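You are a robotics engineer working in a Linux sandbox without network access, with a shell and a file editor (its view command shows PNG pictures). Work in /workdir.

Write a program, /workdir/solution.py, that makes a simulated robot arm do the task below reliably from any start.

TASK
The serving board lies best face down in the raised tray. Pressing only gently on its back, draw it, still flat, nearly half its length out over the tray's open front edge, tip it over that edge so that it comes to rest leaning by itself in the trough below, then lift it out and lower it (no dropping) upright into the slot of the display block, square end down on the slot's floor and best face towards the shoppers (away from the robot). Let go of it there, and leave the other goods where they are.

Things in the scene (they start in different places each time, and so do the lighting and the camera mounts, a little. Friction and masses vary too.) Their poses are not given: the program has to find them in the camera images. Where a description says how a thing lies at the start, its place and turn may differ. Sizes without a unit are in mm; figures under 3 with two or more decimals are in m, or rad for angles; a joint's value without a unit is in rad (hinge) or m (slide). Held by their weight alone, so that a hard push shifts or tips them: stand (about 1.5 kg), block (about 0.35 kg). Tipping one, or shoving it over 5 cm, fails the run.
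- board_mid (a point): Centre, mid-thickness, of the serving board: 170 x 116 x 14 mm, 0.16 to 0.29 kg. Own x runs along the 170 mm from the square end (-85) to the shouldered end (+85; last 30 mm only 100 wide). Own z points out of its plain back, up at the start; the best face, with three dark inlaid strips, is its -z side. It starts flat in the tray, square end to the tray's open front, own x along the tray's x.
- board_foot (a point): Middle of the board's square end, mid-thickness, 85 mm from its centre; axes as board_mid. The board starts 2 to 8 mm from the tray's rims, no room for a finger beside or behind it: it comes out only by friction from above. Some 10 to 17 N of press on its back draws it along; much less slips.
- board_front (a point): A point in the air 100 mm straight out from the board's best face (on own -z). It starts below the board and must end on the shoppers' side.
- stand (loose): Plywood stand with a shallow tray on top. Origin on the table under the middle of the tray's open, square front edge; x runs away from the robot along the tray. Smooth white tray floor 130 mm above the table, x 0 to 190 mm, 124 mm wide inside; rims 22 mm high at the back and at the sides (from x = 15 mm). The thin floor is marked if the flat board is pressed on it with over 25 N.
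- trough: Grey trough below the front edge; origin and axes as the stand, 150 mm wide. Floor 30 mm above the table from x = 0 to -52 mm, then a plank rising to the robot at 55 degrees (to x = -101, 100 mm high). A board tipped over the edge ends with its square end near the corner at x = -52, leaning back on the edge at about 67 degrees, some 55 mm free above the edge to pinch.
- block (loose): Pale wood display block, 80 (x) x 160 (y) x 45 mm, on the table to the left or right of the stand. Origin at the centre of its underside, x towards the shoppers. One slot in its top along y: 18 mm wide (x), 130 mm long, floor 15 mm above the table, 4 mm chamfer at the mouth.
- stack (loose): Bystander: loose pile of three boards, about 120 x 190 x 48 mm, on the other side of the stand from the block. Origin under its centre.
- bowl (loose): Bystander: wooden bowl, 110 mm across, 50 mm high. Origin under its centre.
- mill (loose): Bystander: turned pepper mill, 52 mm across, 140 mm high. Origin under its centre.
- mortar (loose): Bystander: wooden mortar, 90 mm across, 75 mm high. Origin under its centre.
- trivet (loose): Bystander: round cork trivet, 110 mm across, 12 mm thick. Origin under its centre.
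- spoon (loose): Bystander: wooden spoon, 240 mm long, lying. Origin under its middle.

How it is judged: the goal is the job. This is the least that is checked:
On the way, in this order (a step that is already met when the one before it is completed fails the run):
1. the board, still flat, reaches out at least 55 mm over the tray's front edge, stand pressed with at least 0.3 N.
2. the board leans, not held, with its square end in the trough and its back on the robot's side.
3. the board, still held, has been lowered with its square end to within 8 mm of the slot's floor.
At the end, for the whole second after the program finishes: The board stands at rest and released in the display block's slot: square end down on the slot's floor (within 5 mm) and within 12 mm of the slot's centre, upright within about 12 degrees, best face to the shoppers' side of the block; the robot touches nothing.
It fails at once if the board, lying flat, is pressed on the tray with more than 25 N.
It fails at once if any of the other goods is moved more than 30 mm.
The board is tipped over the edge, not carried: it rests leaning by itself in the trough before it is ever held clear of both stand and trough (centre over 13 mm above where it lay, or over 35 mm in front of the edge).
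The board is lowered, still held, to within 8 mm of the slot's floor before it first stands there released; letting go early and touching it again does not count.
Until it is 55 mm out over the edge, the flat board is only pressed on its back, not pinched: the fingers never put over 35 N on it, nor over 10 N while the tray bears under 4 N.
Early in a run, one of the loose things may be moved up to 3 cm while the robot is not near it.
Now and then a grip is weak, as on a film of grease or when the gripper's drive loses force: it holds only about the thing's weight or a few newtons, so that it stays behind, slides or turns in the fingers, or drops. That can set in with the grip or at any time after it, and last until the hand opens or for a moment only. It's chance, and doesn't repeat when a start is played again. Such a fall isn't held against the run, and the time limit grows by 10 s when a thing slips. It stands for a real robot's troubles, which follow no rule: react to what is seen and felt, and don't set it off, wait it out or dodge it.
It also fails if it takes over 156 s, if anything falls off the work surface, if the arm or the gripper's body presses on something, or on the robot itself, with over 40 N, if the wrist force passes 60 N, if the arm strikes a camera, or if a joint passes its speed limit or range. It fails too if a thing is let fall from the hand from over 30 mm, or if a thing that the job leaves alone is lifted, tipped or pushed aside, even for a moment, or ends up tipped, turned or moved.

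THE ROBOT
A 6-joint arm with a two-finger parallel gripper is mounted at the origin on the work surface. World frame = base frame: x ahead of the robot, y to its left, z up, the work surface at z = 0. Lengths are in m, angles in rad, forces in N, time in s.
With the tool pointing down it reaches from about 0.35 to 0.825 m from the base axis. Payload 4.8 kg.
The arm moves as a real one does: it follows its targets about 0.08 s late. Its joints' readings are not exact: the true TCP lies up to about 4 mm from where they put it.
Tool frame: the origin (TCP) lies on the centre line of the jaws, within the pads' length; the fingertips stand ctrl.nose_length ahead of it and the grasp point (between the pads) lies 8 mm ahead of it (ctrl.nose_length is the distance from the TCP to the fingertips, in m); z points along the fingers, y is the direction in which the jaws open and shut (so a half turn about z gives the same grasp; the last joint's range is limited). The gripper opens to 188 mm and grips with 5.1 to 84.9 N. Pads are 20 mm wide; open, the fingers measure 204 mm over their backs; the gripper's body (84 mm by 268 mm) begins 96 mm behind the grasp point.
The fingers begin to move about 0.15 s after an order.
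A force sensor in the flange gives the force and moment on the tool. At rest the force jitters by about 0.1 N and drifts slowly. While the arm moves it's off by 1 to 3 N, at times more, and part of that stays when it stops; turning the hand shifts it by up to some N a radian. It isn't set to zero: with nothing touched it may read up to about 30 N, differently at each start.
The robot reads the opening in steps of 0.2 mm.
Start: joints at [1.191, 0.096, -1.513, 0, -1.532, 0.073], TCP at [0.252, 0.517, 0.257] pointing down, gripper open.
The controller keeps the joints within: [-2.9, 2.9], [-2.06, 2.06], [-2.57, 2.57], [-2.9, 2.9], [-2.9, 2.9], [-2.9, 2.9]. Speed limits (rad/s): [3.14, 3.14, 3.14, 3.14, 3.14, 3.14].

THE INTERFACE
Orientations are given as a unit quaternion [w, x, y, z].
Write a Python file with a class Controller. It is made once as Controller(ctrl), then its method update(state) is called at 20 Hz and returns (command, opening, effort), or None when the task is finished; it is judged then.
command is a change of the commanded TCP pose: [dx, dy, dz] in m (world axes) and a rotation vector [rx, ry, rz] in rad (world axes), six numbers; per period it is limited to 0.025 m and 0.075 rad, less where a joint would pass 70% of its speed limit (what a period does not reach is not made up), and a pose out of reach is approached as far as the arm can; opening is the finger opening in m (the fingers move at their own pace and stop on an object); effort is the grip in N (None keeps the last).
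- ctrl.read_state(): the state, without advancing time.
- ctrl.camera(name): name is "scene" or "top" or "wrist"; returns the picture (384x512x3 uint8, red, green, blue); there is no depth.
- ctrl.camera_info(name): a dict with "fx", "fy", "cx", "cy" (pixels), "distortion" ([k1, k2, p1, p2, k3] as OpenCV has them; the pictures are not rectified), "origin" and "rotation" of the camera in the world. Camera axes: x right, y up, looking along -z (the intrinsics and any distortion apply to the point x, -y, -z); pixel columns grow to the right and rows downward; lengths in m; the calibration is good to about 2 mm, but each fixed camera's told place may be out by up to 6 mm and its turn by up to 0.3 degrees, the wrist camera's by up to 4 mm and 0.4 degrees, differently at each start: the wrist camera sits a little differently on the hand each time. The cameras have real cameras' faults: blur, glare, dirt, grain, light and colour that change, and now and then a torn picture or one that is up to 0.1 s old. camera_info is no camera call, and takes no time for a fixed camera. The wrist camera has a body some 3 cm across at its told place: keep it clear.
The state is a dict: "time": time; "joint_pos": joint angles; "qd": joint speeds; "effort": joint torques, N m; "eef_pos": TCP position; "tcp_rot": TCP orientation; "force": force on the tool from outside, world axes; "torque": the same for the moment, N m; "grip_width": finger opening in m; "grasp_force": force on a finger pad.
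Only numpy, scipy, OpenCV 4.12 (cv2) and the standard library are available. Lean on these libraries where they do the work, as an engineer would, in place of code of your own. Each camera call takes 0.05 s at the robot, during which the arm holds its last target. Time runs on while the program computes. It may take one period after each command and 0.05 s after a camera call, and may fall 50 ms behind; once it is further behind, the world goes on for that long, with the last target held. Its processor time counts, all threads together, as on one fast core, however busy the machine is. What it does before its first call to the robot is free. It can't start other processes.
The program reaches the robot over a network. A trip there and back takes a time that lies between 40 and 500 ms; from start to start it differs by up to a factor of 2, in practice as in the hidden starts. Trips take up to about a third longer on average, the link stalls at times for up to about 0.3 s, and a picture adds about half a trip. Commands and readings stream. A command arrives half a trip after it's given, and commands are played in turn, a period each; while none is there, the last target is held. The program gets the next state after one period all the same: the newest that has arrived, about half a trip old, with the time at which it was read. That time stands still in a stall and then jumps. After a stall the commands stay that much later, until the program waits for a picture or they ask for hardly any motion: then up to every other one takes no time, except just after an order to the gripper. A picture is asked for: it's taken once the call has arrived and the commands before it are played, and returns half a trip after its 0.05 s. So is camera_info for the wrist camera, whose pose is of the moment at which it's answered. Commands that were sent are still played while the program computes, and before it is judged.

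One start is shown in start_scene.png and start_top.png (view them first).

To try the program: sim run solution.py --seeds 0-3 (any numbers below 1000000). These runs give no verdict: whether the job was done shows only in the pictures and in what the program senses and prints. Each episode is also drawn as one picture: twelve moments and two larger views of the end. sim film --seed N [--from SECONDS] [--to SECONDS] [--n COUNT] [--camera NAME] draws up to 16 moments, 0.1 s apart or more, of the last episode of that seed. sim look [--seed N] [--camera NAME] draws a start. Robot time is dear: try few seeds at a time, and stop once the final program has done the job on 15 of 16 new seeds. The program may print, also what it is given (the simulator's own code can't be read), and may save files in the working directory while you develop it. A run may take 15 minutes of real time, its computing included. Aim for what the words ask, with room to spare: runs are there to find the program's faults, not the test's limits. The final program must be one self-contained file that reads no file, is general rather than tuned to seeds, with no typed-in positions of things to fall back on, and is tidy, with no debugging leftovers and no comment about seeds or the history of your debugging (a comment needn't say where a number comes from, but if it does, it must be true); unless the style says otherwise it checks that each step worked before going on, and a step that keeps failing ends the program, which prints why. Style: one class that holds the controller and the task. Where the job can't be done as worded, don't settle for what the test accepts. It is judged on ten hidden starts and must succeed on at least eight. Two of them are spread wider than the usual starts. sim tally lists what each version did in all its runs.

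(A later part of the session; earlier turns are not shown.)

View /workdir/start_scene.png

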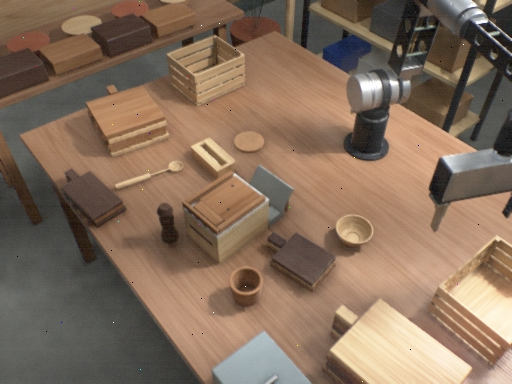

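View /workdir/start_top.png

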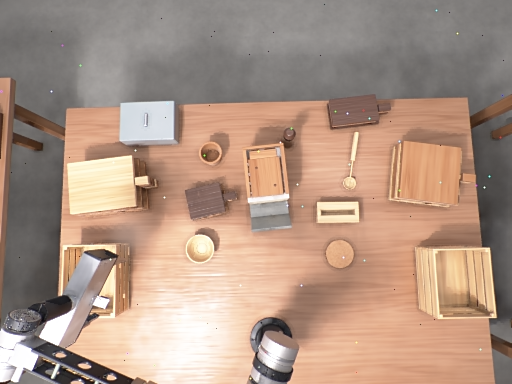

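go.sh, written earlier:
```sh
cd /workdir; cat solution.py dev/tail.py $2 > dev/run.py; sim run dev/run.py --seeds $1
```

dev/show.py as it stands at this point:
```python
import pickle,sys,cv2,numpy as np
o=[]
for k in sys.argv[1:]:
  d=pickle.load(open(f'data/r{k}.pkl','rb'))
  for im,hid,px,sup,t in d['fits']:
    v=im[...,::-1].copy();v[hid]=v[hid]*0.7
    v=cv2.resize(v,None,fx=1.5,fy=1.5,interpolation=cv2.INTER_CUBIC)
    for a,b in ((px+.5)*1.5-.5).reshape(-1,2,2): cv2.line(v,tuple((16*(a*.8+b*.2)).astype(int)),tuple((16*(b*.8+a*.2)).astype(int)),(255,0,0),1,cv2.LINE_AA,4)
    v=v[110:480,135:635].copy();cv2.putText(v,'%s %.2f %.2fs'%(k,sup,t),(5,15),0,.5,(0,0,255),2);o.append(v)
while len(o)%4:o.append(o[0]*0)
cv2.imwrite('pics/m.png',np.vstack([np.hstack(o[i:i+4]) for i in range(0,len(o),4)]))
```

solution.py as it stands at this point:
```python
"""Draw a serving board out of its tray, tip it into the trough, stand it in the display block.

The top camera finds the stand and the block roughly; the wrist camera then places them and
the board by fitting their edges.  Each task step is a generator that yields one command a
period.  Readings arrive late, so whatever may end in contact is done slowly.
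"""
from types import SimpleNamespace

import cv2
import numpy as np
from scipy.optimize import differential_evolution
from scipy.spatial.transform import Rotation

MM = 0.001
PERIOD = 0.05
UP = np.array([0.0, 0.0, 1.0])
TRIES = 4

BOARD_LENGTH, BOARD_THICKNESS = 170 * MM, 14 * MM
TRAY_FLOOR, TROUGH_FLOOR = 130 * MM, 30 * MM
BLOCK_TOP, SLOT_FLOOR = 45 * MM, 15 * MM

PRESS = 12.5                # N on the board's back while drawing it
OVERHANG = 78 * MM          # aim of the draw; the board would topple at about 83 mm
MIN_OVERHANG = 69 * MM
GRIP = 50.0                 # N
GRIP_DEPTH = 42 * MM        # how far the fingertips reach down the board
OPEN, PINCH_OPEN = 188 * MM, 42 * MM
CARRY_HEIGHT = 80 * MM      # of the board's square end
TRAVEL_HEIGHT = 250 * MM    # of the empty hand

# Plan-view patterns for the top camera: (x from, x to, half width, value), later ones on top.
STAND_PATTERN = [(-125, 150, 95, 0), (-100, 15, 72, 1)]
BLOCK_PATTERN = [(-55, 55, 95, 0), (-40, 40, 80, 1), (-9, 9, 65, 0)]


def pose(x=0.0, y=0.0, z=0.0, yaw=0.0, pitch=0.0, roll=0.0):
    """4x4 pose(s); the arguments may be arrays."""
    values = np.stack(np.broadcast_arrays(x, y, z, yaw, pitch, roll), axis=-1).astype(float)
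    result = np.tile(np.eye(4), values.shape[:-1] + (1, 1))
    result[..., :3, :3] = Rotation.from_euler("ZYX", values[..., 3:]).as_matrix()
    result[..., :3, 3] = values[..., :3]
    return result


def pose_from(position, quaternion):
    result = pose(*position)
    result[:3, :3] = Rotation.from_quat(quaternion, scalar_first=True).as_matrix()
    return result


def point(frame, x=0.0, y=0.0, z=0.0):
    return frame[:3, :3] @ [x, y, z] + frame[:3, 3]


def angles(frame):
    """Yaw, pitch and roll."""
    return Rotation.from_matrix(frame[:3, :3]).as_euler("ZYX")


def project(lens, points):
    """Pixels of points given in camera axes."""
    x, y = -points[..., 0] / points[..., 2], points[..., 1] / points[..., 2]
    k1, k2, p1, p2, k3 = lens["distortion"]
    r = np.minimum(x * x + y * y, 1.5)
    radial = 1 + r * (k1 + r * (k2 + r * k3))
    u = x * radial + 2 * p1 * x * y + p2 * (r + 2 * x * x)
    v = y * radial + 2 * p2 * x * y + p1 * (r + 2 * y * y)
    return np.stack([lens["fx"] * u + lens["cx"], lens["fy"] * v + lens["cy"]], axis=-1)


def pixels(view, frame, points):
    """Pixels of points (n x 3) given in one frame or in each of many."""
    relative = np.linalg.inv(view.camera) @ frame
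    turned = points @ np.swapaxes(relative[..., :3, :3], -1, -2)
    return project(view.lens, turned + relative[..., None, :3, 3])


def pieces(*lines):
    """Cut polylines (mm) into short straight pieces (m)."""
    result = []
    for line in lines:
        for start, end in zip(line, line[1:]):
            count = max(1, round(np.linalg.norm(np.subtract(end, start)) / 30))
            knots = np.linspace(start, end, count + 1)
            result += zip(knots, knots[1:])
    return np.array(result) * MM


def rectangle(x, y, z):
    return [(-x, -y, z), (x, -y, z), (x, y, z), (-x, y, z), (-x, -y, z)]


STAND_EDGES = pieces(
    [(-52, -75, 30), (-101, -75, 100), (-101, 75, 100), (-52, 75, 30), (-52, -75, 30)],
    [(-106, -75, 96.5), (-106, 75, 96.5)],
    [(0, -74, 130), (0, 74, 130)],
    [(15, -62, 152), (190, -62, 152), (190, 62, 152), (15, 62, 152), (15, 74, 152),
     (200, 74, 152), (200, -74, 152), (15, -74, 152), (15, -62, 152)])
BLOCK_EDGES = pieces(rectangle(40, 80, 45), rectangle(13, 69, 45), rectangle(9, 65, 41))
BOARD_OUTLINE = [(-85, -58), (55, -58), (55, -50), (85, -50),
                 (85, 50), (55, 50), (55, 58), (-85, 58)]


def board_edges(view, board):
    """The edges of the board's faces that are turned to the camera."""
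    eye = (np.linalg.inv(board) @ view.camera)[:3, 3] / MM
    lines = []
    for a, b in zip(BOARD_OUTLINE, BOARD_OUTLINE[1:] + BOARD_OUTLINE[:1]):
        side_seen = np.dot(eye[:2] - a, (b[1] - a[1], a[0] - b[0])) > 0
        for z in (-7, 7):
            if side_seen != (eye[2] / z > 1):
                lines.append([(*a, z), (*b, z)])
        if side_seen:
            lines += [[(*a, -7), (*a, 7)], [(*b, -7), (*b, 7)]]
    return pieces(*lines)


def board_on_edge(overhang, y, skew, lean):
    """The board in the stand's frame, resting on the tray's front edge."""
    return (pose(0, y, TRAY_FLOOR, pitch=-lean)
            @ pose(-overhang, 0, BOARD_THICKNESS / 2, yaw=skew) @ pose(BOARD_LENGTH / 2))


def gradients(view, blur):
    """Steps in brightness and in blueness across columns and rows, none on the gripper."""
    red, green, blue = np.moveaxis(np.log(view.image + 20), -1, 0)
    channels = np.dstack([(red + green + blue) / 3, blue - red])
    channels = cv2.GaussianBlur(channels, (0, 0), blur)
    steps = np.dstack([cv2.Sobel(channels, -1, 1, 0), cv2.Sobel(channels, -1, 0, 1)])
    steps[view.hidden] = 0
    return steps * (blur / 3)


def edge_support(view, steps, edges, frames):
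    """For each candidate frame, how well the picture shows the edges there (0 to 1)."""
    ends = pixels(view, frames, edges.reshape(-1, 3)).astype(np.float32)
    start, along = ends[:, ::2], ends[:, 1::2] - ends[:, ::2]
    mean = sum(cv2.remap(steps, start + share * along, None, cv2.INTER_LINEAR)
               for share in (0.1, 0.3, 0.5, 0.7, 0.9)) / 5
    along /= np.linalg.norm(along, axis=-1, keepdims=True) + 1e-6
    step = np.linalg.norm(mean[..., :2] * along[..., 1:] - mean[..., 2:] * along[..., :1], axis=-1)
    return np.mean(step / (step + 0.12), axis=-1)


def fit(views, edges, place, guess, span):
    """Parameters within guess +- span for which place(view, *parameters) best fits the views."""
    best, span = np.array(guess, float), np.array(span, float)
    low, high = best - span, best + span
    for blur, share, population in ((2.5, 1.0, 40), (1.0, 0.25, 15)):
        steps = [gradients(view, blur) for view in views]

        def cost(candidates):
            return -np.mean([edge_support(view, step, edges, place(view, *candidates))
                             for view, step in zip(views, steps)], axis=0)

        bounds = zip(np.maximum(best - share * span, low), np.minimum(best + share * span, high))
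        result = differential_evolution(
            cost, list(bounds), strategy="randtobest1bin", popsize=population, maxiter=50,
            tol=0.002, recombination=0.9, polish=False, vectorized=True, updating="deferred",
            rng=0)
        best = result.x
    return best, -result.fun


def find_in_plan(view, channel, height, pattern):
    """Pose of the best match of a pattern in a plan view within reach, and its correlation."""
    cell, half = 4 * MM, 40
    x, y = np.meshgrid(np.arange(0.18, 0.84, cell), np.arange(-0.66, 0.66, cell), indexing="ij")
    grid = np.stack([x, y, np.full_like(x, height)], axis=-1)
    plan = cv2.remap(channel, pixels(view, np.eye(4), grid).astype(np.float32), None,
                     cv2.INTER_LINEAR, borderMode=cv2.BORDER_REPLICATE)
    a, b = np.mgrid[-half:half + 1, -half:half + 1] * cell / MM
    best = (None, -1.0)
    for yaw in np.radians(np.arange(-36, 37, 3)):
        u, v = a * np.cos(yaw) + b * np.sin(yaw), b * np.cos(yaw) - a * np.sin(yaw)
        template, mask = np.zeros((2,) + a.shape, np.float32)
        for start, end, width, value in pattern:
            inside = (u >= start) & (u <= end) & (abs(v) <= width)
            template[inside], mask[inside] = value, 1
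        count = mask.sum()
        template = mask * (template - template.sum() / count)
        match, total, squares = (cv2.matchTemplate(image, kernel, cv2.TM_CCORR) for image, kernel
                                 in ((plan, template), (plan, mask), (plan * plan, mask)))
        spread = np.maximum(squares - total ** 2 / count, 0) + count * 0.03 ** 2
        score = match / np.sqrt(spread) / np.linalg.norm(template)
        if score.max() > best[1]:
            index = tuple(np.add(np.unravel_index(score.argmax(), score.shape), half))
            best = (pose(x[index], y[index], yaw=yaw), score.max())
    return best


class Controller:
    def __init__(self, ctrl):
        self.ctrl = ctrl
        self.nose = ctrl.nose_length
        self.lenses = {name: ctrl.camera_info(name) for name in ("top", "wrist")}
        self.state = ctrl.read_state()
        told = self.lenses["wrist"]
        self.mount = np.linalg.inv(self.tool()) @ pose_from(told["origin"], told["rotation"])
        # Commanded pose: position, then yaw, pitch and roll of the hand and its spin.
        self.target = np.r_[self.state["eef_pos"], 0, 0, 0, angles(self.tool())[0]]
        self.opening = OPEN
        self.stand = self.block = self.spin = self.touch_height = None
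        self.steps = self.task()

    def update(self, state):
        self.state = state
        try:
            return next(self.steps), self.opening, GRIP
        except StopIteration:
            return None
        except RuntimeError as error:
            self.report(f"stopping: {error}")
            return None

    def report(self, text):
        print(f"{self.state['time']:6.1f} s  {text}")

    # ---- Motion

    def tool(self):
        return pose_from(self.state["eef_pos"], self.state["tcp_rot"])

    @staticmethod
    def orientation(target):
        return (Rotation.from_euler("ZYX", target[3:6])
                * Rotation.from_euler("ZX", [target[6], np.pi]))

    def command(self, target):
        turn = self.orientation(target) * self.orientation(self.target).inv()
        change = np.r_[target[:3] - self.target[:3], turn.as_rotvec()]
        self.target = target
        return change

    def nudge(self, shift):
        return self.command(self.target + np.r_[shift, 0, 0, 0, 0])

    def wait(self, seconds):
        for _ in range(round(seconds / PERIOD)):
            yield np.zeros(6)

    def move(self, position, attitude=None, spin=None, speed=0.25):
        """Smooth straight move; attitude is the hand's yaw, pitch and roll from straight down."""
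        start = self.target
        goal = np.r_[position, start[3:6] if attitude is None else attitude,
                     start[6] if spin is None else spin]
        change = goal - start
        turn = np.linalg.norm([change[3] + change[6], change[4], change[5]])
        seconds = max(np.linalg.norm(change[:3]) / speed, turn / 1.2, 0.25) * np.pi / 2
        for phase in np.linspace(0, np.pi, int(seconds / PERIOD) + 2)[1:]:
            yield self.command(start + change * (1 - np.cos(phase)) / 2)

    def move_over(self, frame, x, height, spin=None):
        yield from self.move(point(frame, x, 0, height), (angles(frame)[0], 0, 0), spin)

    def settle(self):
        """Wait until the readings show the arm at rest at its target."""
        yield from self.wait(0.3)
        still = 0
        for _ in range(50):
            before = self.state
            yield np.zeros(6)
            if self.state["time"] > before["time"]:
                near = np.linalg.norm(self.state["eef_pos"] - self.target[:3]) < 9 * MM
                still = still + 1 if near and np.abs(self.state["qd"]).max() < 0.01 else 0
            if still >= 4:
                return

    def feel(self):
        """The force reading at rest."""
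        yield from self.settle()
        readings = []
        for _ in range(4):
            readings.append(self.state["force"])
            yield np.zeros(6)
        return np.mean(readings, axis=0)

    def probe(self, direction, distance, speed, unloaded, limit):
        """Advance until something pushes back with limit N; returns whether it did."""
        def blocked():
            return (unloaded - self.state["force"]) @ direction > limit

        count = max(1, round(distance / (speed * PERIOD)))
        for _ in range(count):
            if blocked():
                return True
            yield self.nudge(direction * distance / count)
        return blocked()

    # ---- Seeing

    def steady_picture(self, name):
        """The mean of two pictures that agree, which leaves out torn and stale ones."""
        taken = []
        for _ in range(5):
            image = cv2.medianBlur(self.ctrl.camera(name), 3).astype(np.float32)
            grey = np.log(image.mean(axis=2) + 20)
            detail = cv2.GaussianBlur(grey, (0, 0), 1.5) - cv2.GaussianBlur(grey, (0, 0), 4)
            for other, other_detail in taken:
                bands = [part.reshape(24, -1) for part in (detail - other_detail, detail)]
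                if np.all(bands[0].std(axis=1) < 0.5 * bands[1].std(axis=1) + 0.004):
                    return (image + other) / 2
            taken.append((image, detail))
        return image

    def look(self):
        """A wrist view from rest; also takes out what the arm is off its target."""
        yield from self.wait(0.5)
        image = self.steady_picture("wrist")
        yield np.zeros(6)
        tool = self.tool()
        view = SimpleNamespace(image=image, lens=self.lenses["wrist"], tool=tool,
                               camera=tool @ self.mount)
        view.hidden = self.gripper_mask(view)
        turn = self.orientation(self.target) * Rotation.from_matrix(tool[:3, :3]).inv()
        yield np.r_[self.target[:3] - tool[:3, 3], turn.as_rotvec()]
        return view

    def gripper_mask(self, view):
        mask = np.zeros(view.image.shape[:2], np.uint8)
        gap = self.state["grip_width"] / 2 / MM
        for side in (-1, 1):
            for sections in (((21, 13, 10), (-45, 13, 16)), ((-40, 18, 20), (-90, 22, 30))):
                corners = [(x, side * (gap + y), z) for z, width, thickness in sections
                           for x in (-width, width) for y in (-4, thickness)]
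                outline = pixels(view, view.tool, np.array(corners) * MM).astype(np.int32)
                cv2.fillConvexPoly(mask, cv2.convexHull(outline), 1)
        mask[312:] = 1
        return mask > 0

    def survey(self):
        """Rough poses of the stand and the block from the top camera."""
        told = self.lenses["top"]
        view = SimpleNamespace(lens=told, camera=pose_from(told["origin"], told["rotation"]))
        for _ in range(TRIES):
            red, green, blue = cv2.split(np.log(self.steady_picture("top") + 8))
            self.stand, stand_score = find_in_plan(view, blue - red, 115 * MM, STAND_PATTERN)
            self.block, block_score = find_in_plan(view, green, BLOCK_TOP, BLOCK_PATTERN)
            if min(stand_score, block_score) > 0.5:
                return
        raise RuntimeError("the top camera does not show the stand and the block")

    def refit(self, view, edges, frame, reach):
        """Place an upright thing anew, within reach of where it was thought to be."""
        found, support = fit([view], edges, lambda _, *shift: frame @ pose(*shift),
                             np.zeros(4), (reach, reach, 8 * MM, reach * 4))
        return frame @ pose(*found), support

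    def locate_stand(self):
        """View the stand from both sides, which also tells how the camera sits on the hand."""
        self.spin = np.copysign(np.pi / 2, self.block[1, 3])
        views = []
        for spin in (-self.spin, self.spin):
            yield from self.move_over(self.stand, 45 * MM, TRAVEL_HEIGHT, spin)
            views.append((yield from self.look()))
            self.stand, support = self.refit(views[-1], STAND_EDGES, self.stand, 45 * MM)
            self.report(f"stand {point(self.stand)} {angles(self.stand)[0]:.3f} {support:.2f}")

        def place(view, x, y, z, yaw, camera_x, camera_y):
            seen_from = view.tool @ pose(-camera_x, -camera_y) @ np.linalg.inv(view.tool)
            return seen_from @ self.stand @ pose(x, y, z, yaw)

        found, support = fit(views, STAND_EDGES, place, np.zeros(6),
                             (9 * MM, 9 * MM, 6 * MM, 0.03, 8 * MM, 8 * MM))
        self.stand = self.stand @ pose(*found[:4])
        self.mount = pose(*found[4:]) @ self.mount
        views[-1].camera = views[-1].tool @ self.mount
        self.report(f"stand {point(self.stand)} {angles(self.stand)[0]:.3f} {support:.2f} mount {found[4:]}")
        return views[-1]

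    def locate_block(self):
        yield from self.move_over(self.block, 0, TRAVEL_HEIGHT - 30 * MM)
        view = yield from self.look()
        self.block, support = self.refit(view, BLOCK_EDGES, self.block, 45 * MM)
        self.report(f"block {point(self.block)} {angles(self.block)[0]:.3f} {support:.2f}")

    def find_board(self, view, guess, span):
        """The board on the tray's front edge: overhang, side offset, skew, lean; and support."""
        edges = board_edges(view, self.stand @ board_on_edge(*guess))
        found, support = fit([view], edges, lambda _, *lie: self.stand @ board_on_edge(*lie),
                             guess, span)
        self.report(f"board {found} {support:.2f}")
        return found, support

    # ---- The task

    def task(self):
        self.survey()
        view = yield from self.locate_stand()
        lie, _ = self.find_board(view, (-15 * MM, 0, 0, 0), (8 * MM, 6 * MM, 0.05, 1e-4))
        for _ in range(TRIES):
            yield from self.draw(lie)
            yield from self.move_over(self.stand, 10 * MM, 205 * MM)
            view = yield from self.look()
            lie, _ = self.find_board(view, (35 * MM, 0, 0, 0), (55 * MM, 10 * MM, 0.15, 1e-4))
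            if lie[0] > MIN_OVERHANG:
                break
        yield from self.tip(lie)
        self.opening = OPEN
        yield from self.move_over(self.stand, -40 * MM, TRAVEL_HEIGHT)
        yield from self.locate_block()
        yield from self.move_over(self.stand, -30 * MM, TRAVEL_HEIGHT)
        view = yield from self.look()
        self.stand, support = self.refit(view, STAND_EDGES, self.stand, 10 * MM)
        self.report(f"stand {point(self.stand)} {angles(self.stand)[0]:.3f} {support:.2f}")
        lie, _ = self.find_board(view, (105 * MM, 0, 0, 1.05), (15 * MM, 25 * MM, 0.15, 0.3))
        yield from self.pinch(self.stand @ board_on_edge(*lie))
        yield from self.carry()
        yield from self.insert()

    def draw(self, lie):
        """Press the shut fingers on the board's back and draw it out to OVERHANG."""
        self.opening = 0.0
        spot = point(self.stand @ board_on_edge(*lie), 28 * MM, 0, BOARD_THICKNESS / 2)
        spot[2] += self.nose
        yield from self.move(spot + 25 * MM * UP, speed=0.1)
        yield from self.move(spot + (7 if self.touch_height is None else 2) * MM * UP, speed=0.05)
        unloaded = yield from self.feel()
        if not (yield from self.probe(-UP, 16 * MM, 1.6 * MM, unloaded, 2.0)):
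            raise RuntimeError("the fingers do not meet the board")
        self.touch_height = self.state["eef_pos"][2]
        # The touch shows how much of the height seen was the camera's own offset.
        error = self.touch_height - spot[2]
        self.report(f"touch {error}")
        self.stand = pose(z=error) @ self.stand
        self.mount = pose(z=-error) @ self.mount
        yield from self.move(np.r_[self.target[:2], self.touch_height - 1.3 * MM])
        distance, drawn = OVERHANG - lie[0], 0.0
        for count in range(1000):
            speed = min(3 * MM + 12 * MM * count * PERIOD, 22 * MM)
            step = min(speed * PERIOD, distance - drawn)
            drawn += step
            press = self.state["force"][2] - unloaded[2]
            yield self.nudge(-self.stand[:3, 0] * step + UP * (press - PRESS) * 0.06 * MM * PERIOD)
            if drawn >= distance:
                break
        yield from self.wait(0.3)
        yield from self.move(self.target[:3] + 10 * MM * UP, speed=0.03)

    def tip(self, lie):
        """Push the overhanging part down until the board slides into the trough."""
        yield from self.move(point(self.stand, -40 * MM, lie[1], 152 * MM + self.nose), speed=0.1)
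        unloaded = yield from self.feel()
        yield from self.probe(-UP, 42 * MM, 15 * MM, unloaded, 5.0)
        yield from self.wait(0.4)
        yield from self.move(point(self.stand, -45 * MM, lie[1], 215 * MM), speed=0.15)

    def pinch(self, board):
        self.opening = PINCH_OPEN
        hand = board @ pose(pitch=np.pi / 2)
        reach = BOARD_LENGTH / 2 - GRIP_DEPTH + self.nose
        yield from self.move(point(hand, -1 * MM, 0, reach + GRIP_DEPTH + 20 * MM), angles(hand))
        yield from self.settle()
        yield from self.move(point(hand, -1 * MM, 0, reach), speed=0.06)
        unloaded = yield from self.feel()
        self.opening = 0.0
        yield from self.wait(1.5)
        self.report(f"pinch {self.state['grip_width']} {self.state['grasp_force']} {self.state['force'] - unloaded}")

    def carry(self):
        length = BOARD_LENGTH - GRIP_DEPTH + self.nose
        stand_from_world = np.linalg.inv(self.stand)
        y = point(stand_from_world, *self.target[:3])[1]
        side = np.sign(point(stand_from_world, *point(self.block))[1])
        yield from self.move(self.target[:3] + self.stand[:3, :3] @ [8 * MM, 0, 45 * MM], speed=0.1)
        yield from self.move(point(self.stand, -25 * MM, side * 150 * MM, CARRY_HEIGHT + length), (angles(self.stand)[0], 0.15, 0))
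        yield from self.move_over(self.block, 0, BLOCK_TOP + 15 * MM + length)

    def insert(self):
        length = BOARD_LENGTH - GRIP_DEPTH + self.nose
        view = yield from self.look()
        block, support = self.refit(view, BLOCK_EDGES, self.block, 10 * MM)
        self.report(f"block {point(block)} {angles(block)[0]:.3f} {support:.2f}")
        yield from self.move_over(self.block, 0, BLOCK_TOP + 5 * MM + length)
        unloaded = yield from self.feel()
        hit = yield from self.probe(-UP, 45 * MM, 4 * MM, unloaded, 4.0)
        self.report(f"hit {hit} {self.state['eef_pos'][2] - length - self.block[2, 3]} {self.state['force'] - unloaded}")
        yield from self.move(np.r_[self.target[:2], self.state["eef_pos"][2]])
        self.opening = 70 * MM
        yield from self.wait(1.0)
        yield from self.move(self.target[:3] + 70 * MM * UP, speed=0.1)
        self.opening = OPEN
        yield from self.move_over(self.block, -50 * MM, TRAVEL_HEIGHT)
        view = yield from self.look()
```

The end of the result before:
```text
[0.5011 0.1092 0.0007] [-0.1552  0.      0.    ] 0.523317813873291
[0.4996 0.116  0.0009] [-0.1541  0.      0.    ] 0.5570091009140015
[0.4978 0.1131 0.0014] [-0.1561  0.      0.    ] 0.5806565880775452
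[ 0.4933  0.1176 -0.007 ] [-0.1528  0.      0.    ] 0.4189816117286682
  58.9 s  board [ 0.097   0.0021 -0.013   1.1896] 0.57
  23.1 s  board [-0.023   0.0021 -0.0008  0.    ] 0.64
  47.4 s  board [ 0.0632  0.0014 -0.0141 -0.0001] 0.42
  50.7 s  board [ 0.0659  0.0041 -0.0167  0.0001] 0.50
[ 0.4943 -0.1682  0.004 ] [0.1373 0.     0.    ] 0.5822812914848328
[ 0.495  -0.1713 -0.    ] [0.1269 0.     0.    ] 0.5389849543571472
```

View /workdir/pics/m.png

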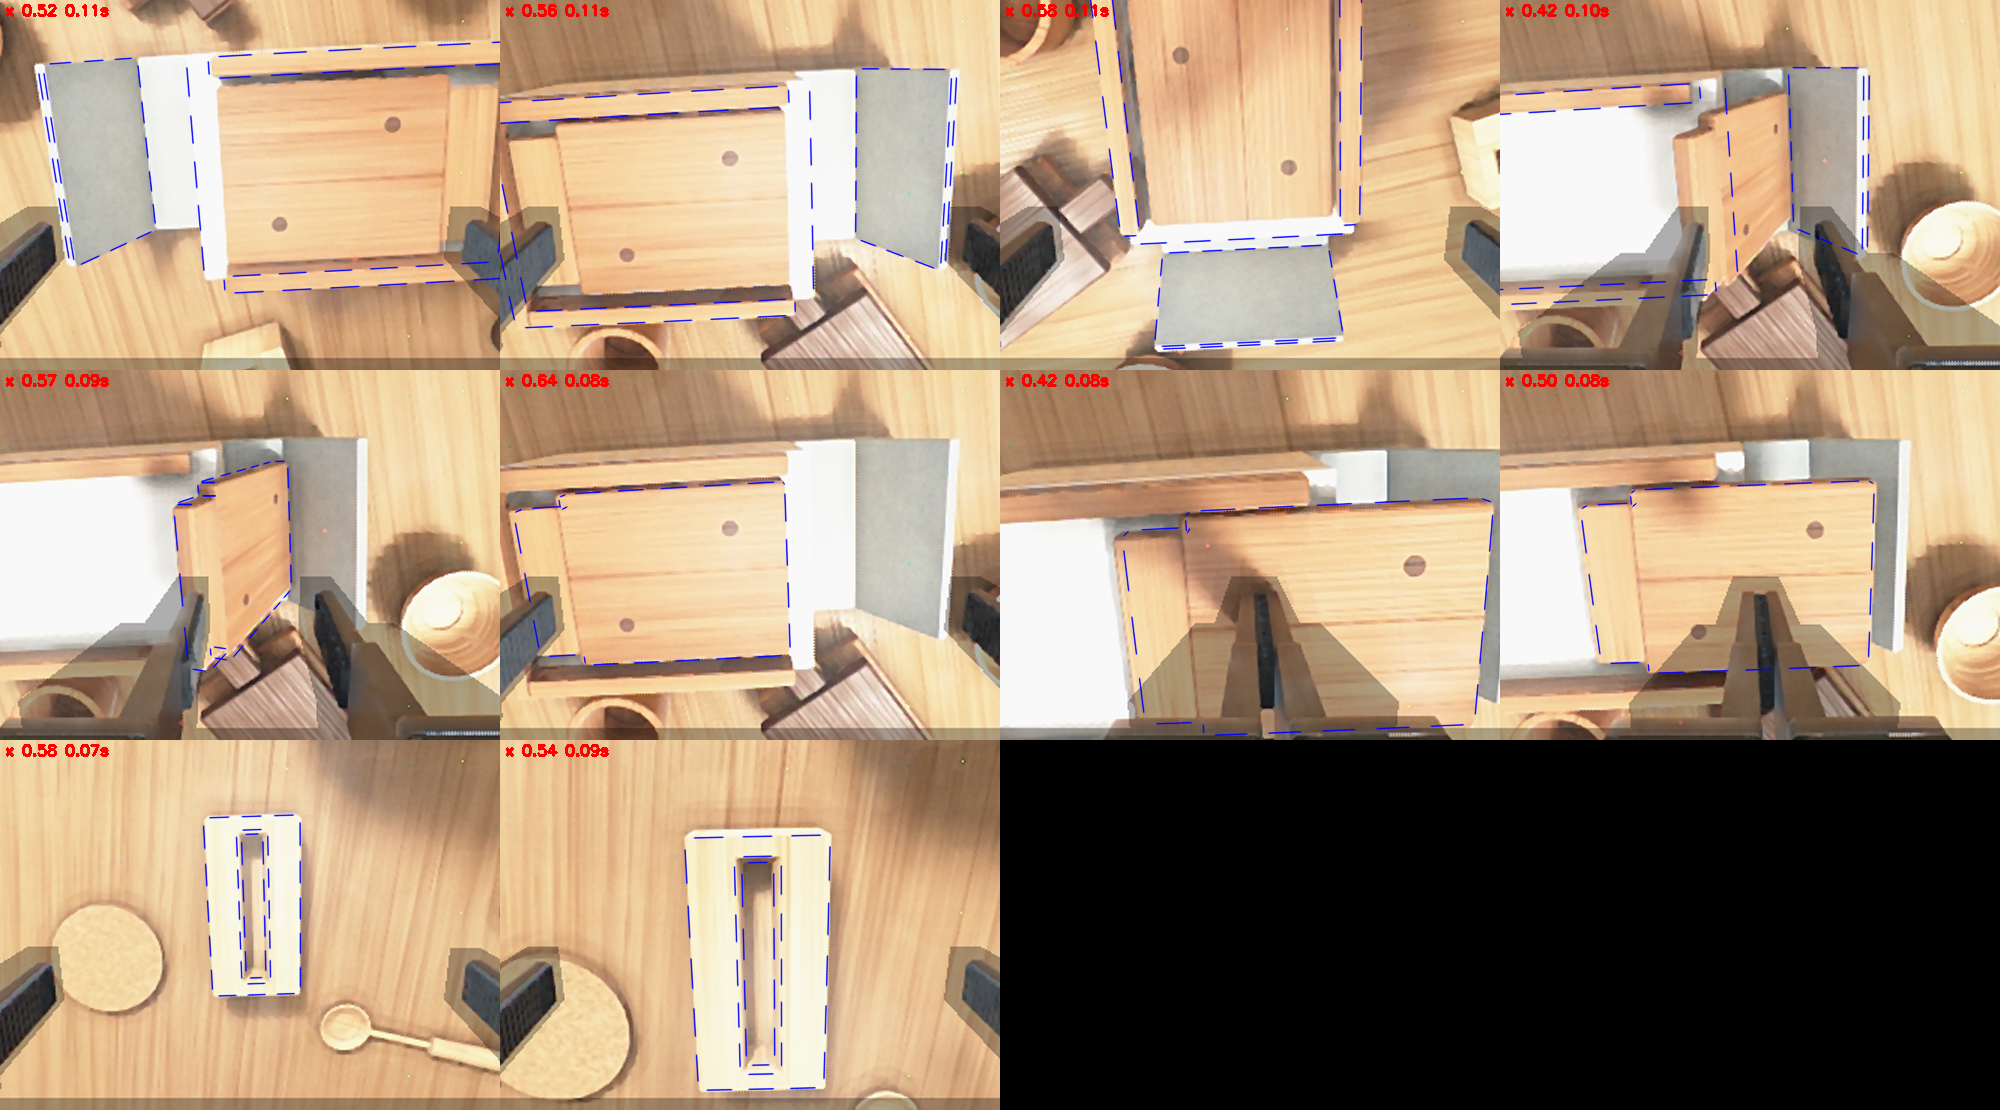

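```bash
cd /workdir; python3 - <<'E'
s=open('solution.py').read()
s=s.replace('def refit(self, view, edges, frame, reach):','def refit(self, view, edges, frame, reach, rise=0.0):').replace('(reach, reach, 8 * MM, reach * 4)','(reach, reach, rise + 1e-5, reach * 4)')
s=s.replace('self.stand, 45 * MM)\n            self.rep','self.stand, 45 * MM, 8 * MM)\n            self.rep').replace('self.block, 45 * MM)','self.block, 45 * MM, 6 * MM)')
s=s.replace("(((21, 13, 10), (-45, 13, 16)), ((-40, 18, 20), (-90, 22, 30)))","(((21, 12, 9), (-45, 12, 12)), ((-38, 16, 16), (-90, 18, 20)))").replace("for y in (-4, thickness)","for y in (-3, thickness)")
open('solution.py','w').write(s)
E
bash dev/go.sh 11; bash dev/go.sh 2
```

```text
seed 11: ran (77.25 s, 0.8 s of it while the program computed)
  peaks (forces smoothed over 0.04 s; joint_speed as a share of its limit): {'wrist_N': 18.11, 'joint_speed': 0.44}
  printed:
       8.8 s  stand [ 0.4697 -0.1375 -0.0018] -0.092 0.65
      15.2 s  stand [ 0.4759 -0.1449 -0.0005] -0.089 0.66
      15.2 s  stand [ 0.4728 -0.1413 -0.0009] -0.091 0.65 mount [ 0.0032 -0.0034]
      15.2 s  board [-0.019   0.0015  0.0016  0.    ] 0.69
      22.7 s  touch 0.0026523243074894065
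      31.8 s  board [ 0.0791  0.004  -0.002  -0.    ] 0.60
      42.9 s  block [0.4265 0.2049 0.0005] -0.167 0.73
      47.2 s  stand [ 0.4723 -0.1404  0.0018] -0.090 0.57
      47.2 s  board [0.1094 0.0029 0.0057 1.1882] 0.64
      53.2 s  pinch 0.013760000000000001 49.98279333114624 [-0.0595  0.1348  0.0556]
      58.5 s  block [0.4286 0.2048 0.0005] -0.172 0.51
      69.4 s  hit True 0.01586362562103887 [0.1434 0.6105 4.0482]
    /workdir/data/r4.pkl pictures 17 looks 7
seed 11 drawn, picture: /workdir/pics/film_4_11.png
1 run
seed 2: ran (77.35 s, 0.77 s of it while the program computed)
  peaks (forces smoothed over 0.04 s; joint_speed as a share of its limit): {'wrist_N': 18.33, 'joint_speed': 0.49}
  printed:
       9.5 s  stand [ 0.5358 -0.0865 -0.0007] -0.178 0.63
      16.0 s  stand [ 0.5328 -0.08   -0.0007] -0.181 0.54
      16.0 s  stand [ 0.5343 -0.0832 -0.0008] -0.180 0.58 mount [ 0.0028 -0.0021]
      16.0 s  board [-0.015  -0.0021  0.0116 -0.    ] 0.62
      23.5 s  touch 0.0027424477127030167
      32.5 s  board [ 0.0784 -0.0002 -0.0165 -0.    ] 0.59
      43.3 s  block [ 0.5236 -0.347   0.0021] -0.157 0.56
      47.5 s  stand [ 0.5333 -0.0827  0.0019] -0.183 0.44
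      47.5 s  board [ 0.1076  0.0001 -0.0072  1.1944] 0.52
      53.7 s  pinch 0.013760000000000001 49.89756524562836 [0.0177 0.3398 1.192 ]
      59.5 s  block [ 0.5243 -0.348   0.0021] -0.156 0.40
      70.3 s  hit True 0.016155044483468002 [-0.3463 -0.6003  4.3433]
    /workdir/data/r5.pkl pictures 18 looks 7
seed 2 drawn, picture: /workdir/pics/film_5_2.png
1 run
```

```bash
cd /workdir; python3 dev/show.py 4 5; cat > dev/force.py <<'E'
import pickle,sys,numpy as np,cv2
W=1800;rows=[]
for k in sys.argv[1:]:
    d=pickle.load(open(f'data/r{k}.pkl','rb'));L=d['log']
    t=np.array([l[0]['time'] for l in L]);F=np.array([l[0]['force'] for l in L]);F-=np.median(F[(t>16)&(t<20)],0)
    im=np.full((260,W,3),255,np.uint8);s=W/max(t[-1],80)
    for f in range(-5,26,5): cv2.line(im,(0,210-f*8),(W,210-f*8),(220,220,220));cv2.putText(im,str(f),(0,210-f*8),0,.4,(0,0,0))
    for x in range(0,160,10): cv2.putText(im,str(x),(int(x*s),258),0,.4,(0,0,0))
    z=np.array([l[0]['eef_pos'][2] for l in L]);g=np.array([l[0]['grasp_force'] for l in L])
    for y,c in ((F[:,0],(0,0,255)),(F[:,1],(0,160,0)),(F[:,2],(255,0,0)),((z-.1)*100,(0,0,0)),(g/4,(0,200,255))): cv2.polylines(im,[np.c_[t*s,210-y*8].astype(np.int32)],False,c)
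    cv2.putText(im,k,(30,20),0,.6,(0,0,0));rows.append(im)
cv2.imwrite('pics/f.png',np.vstack(rows))
E
python3 dev/force.py 4 5
```

View /workdir/pics/m.png

View /workdir/pics/f.png

View /workdir/pics/film_4_11.png

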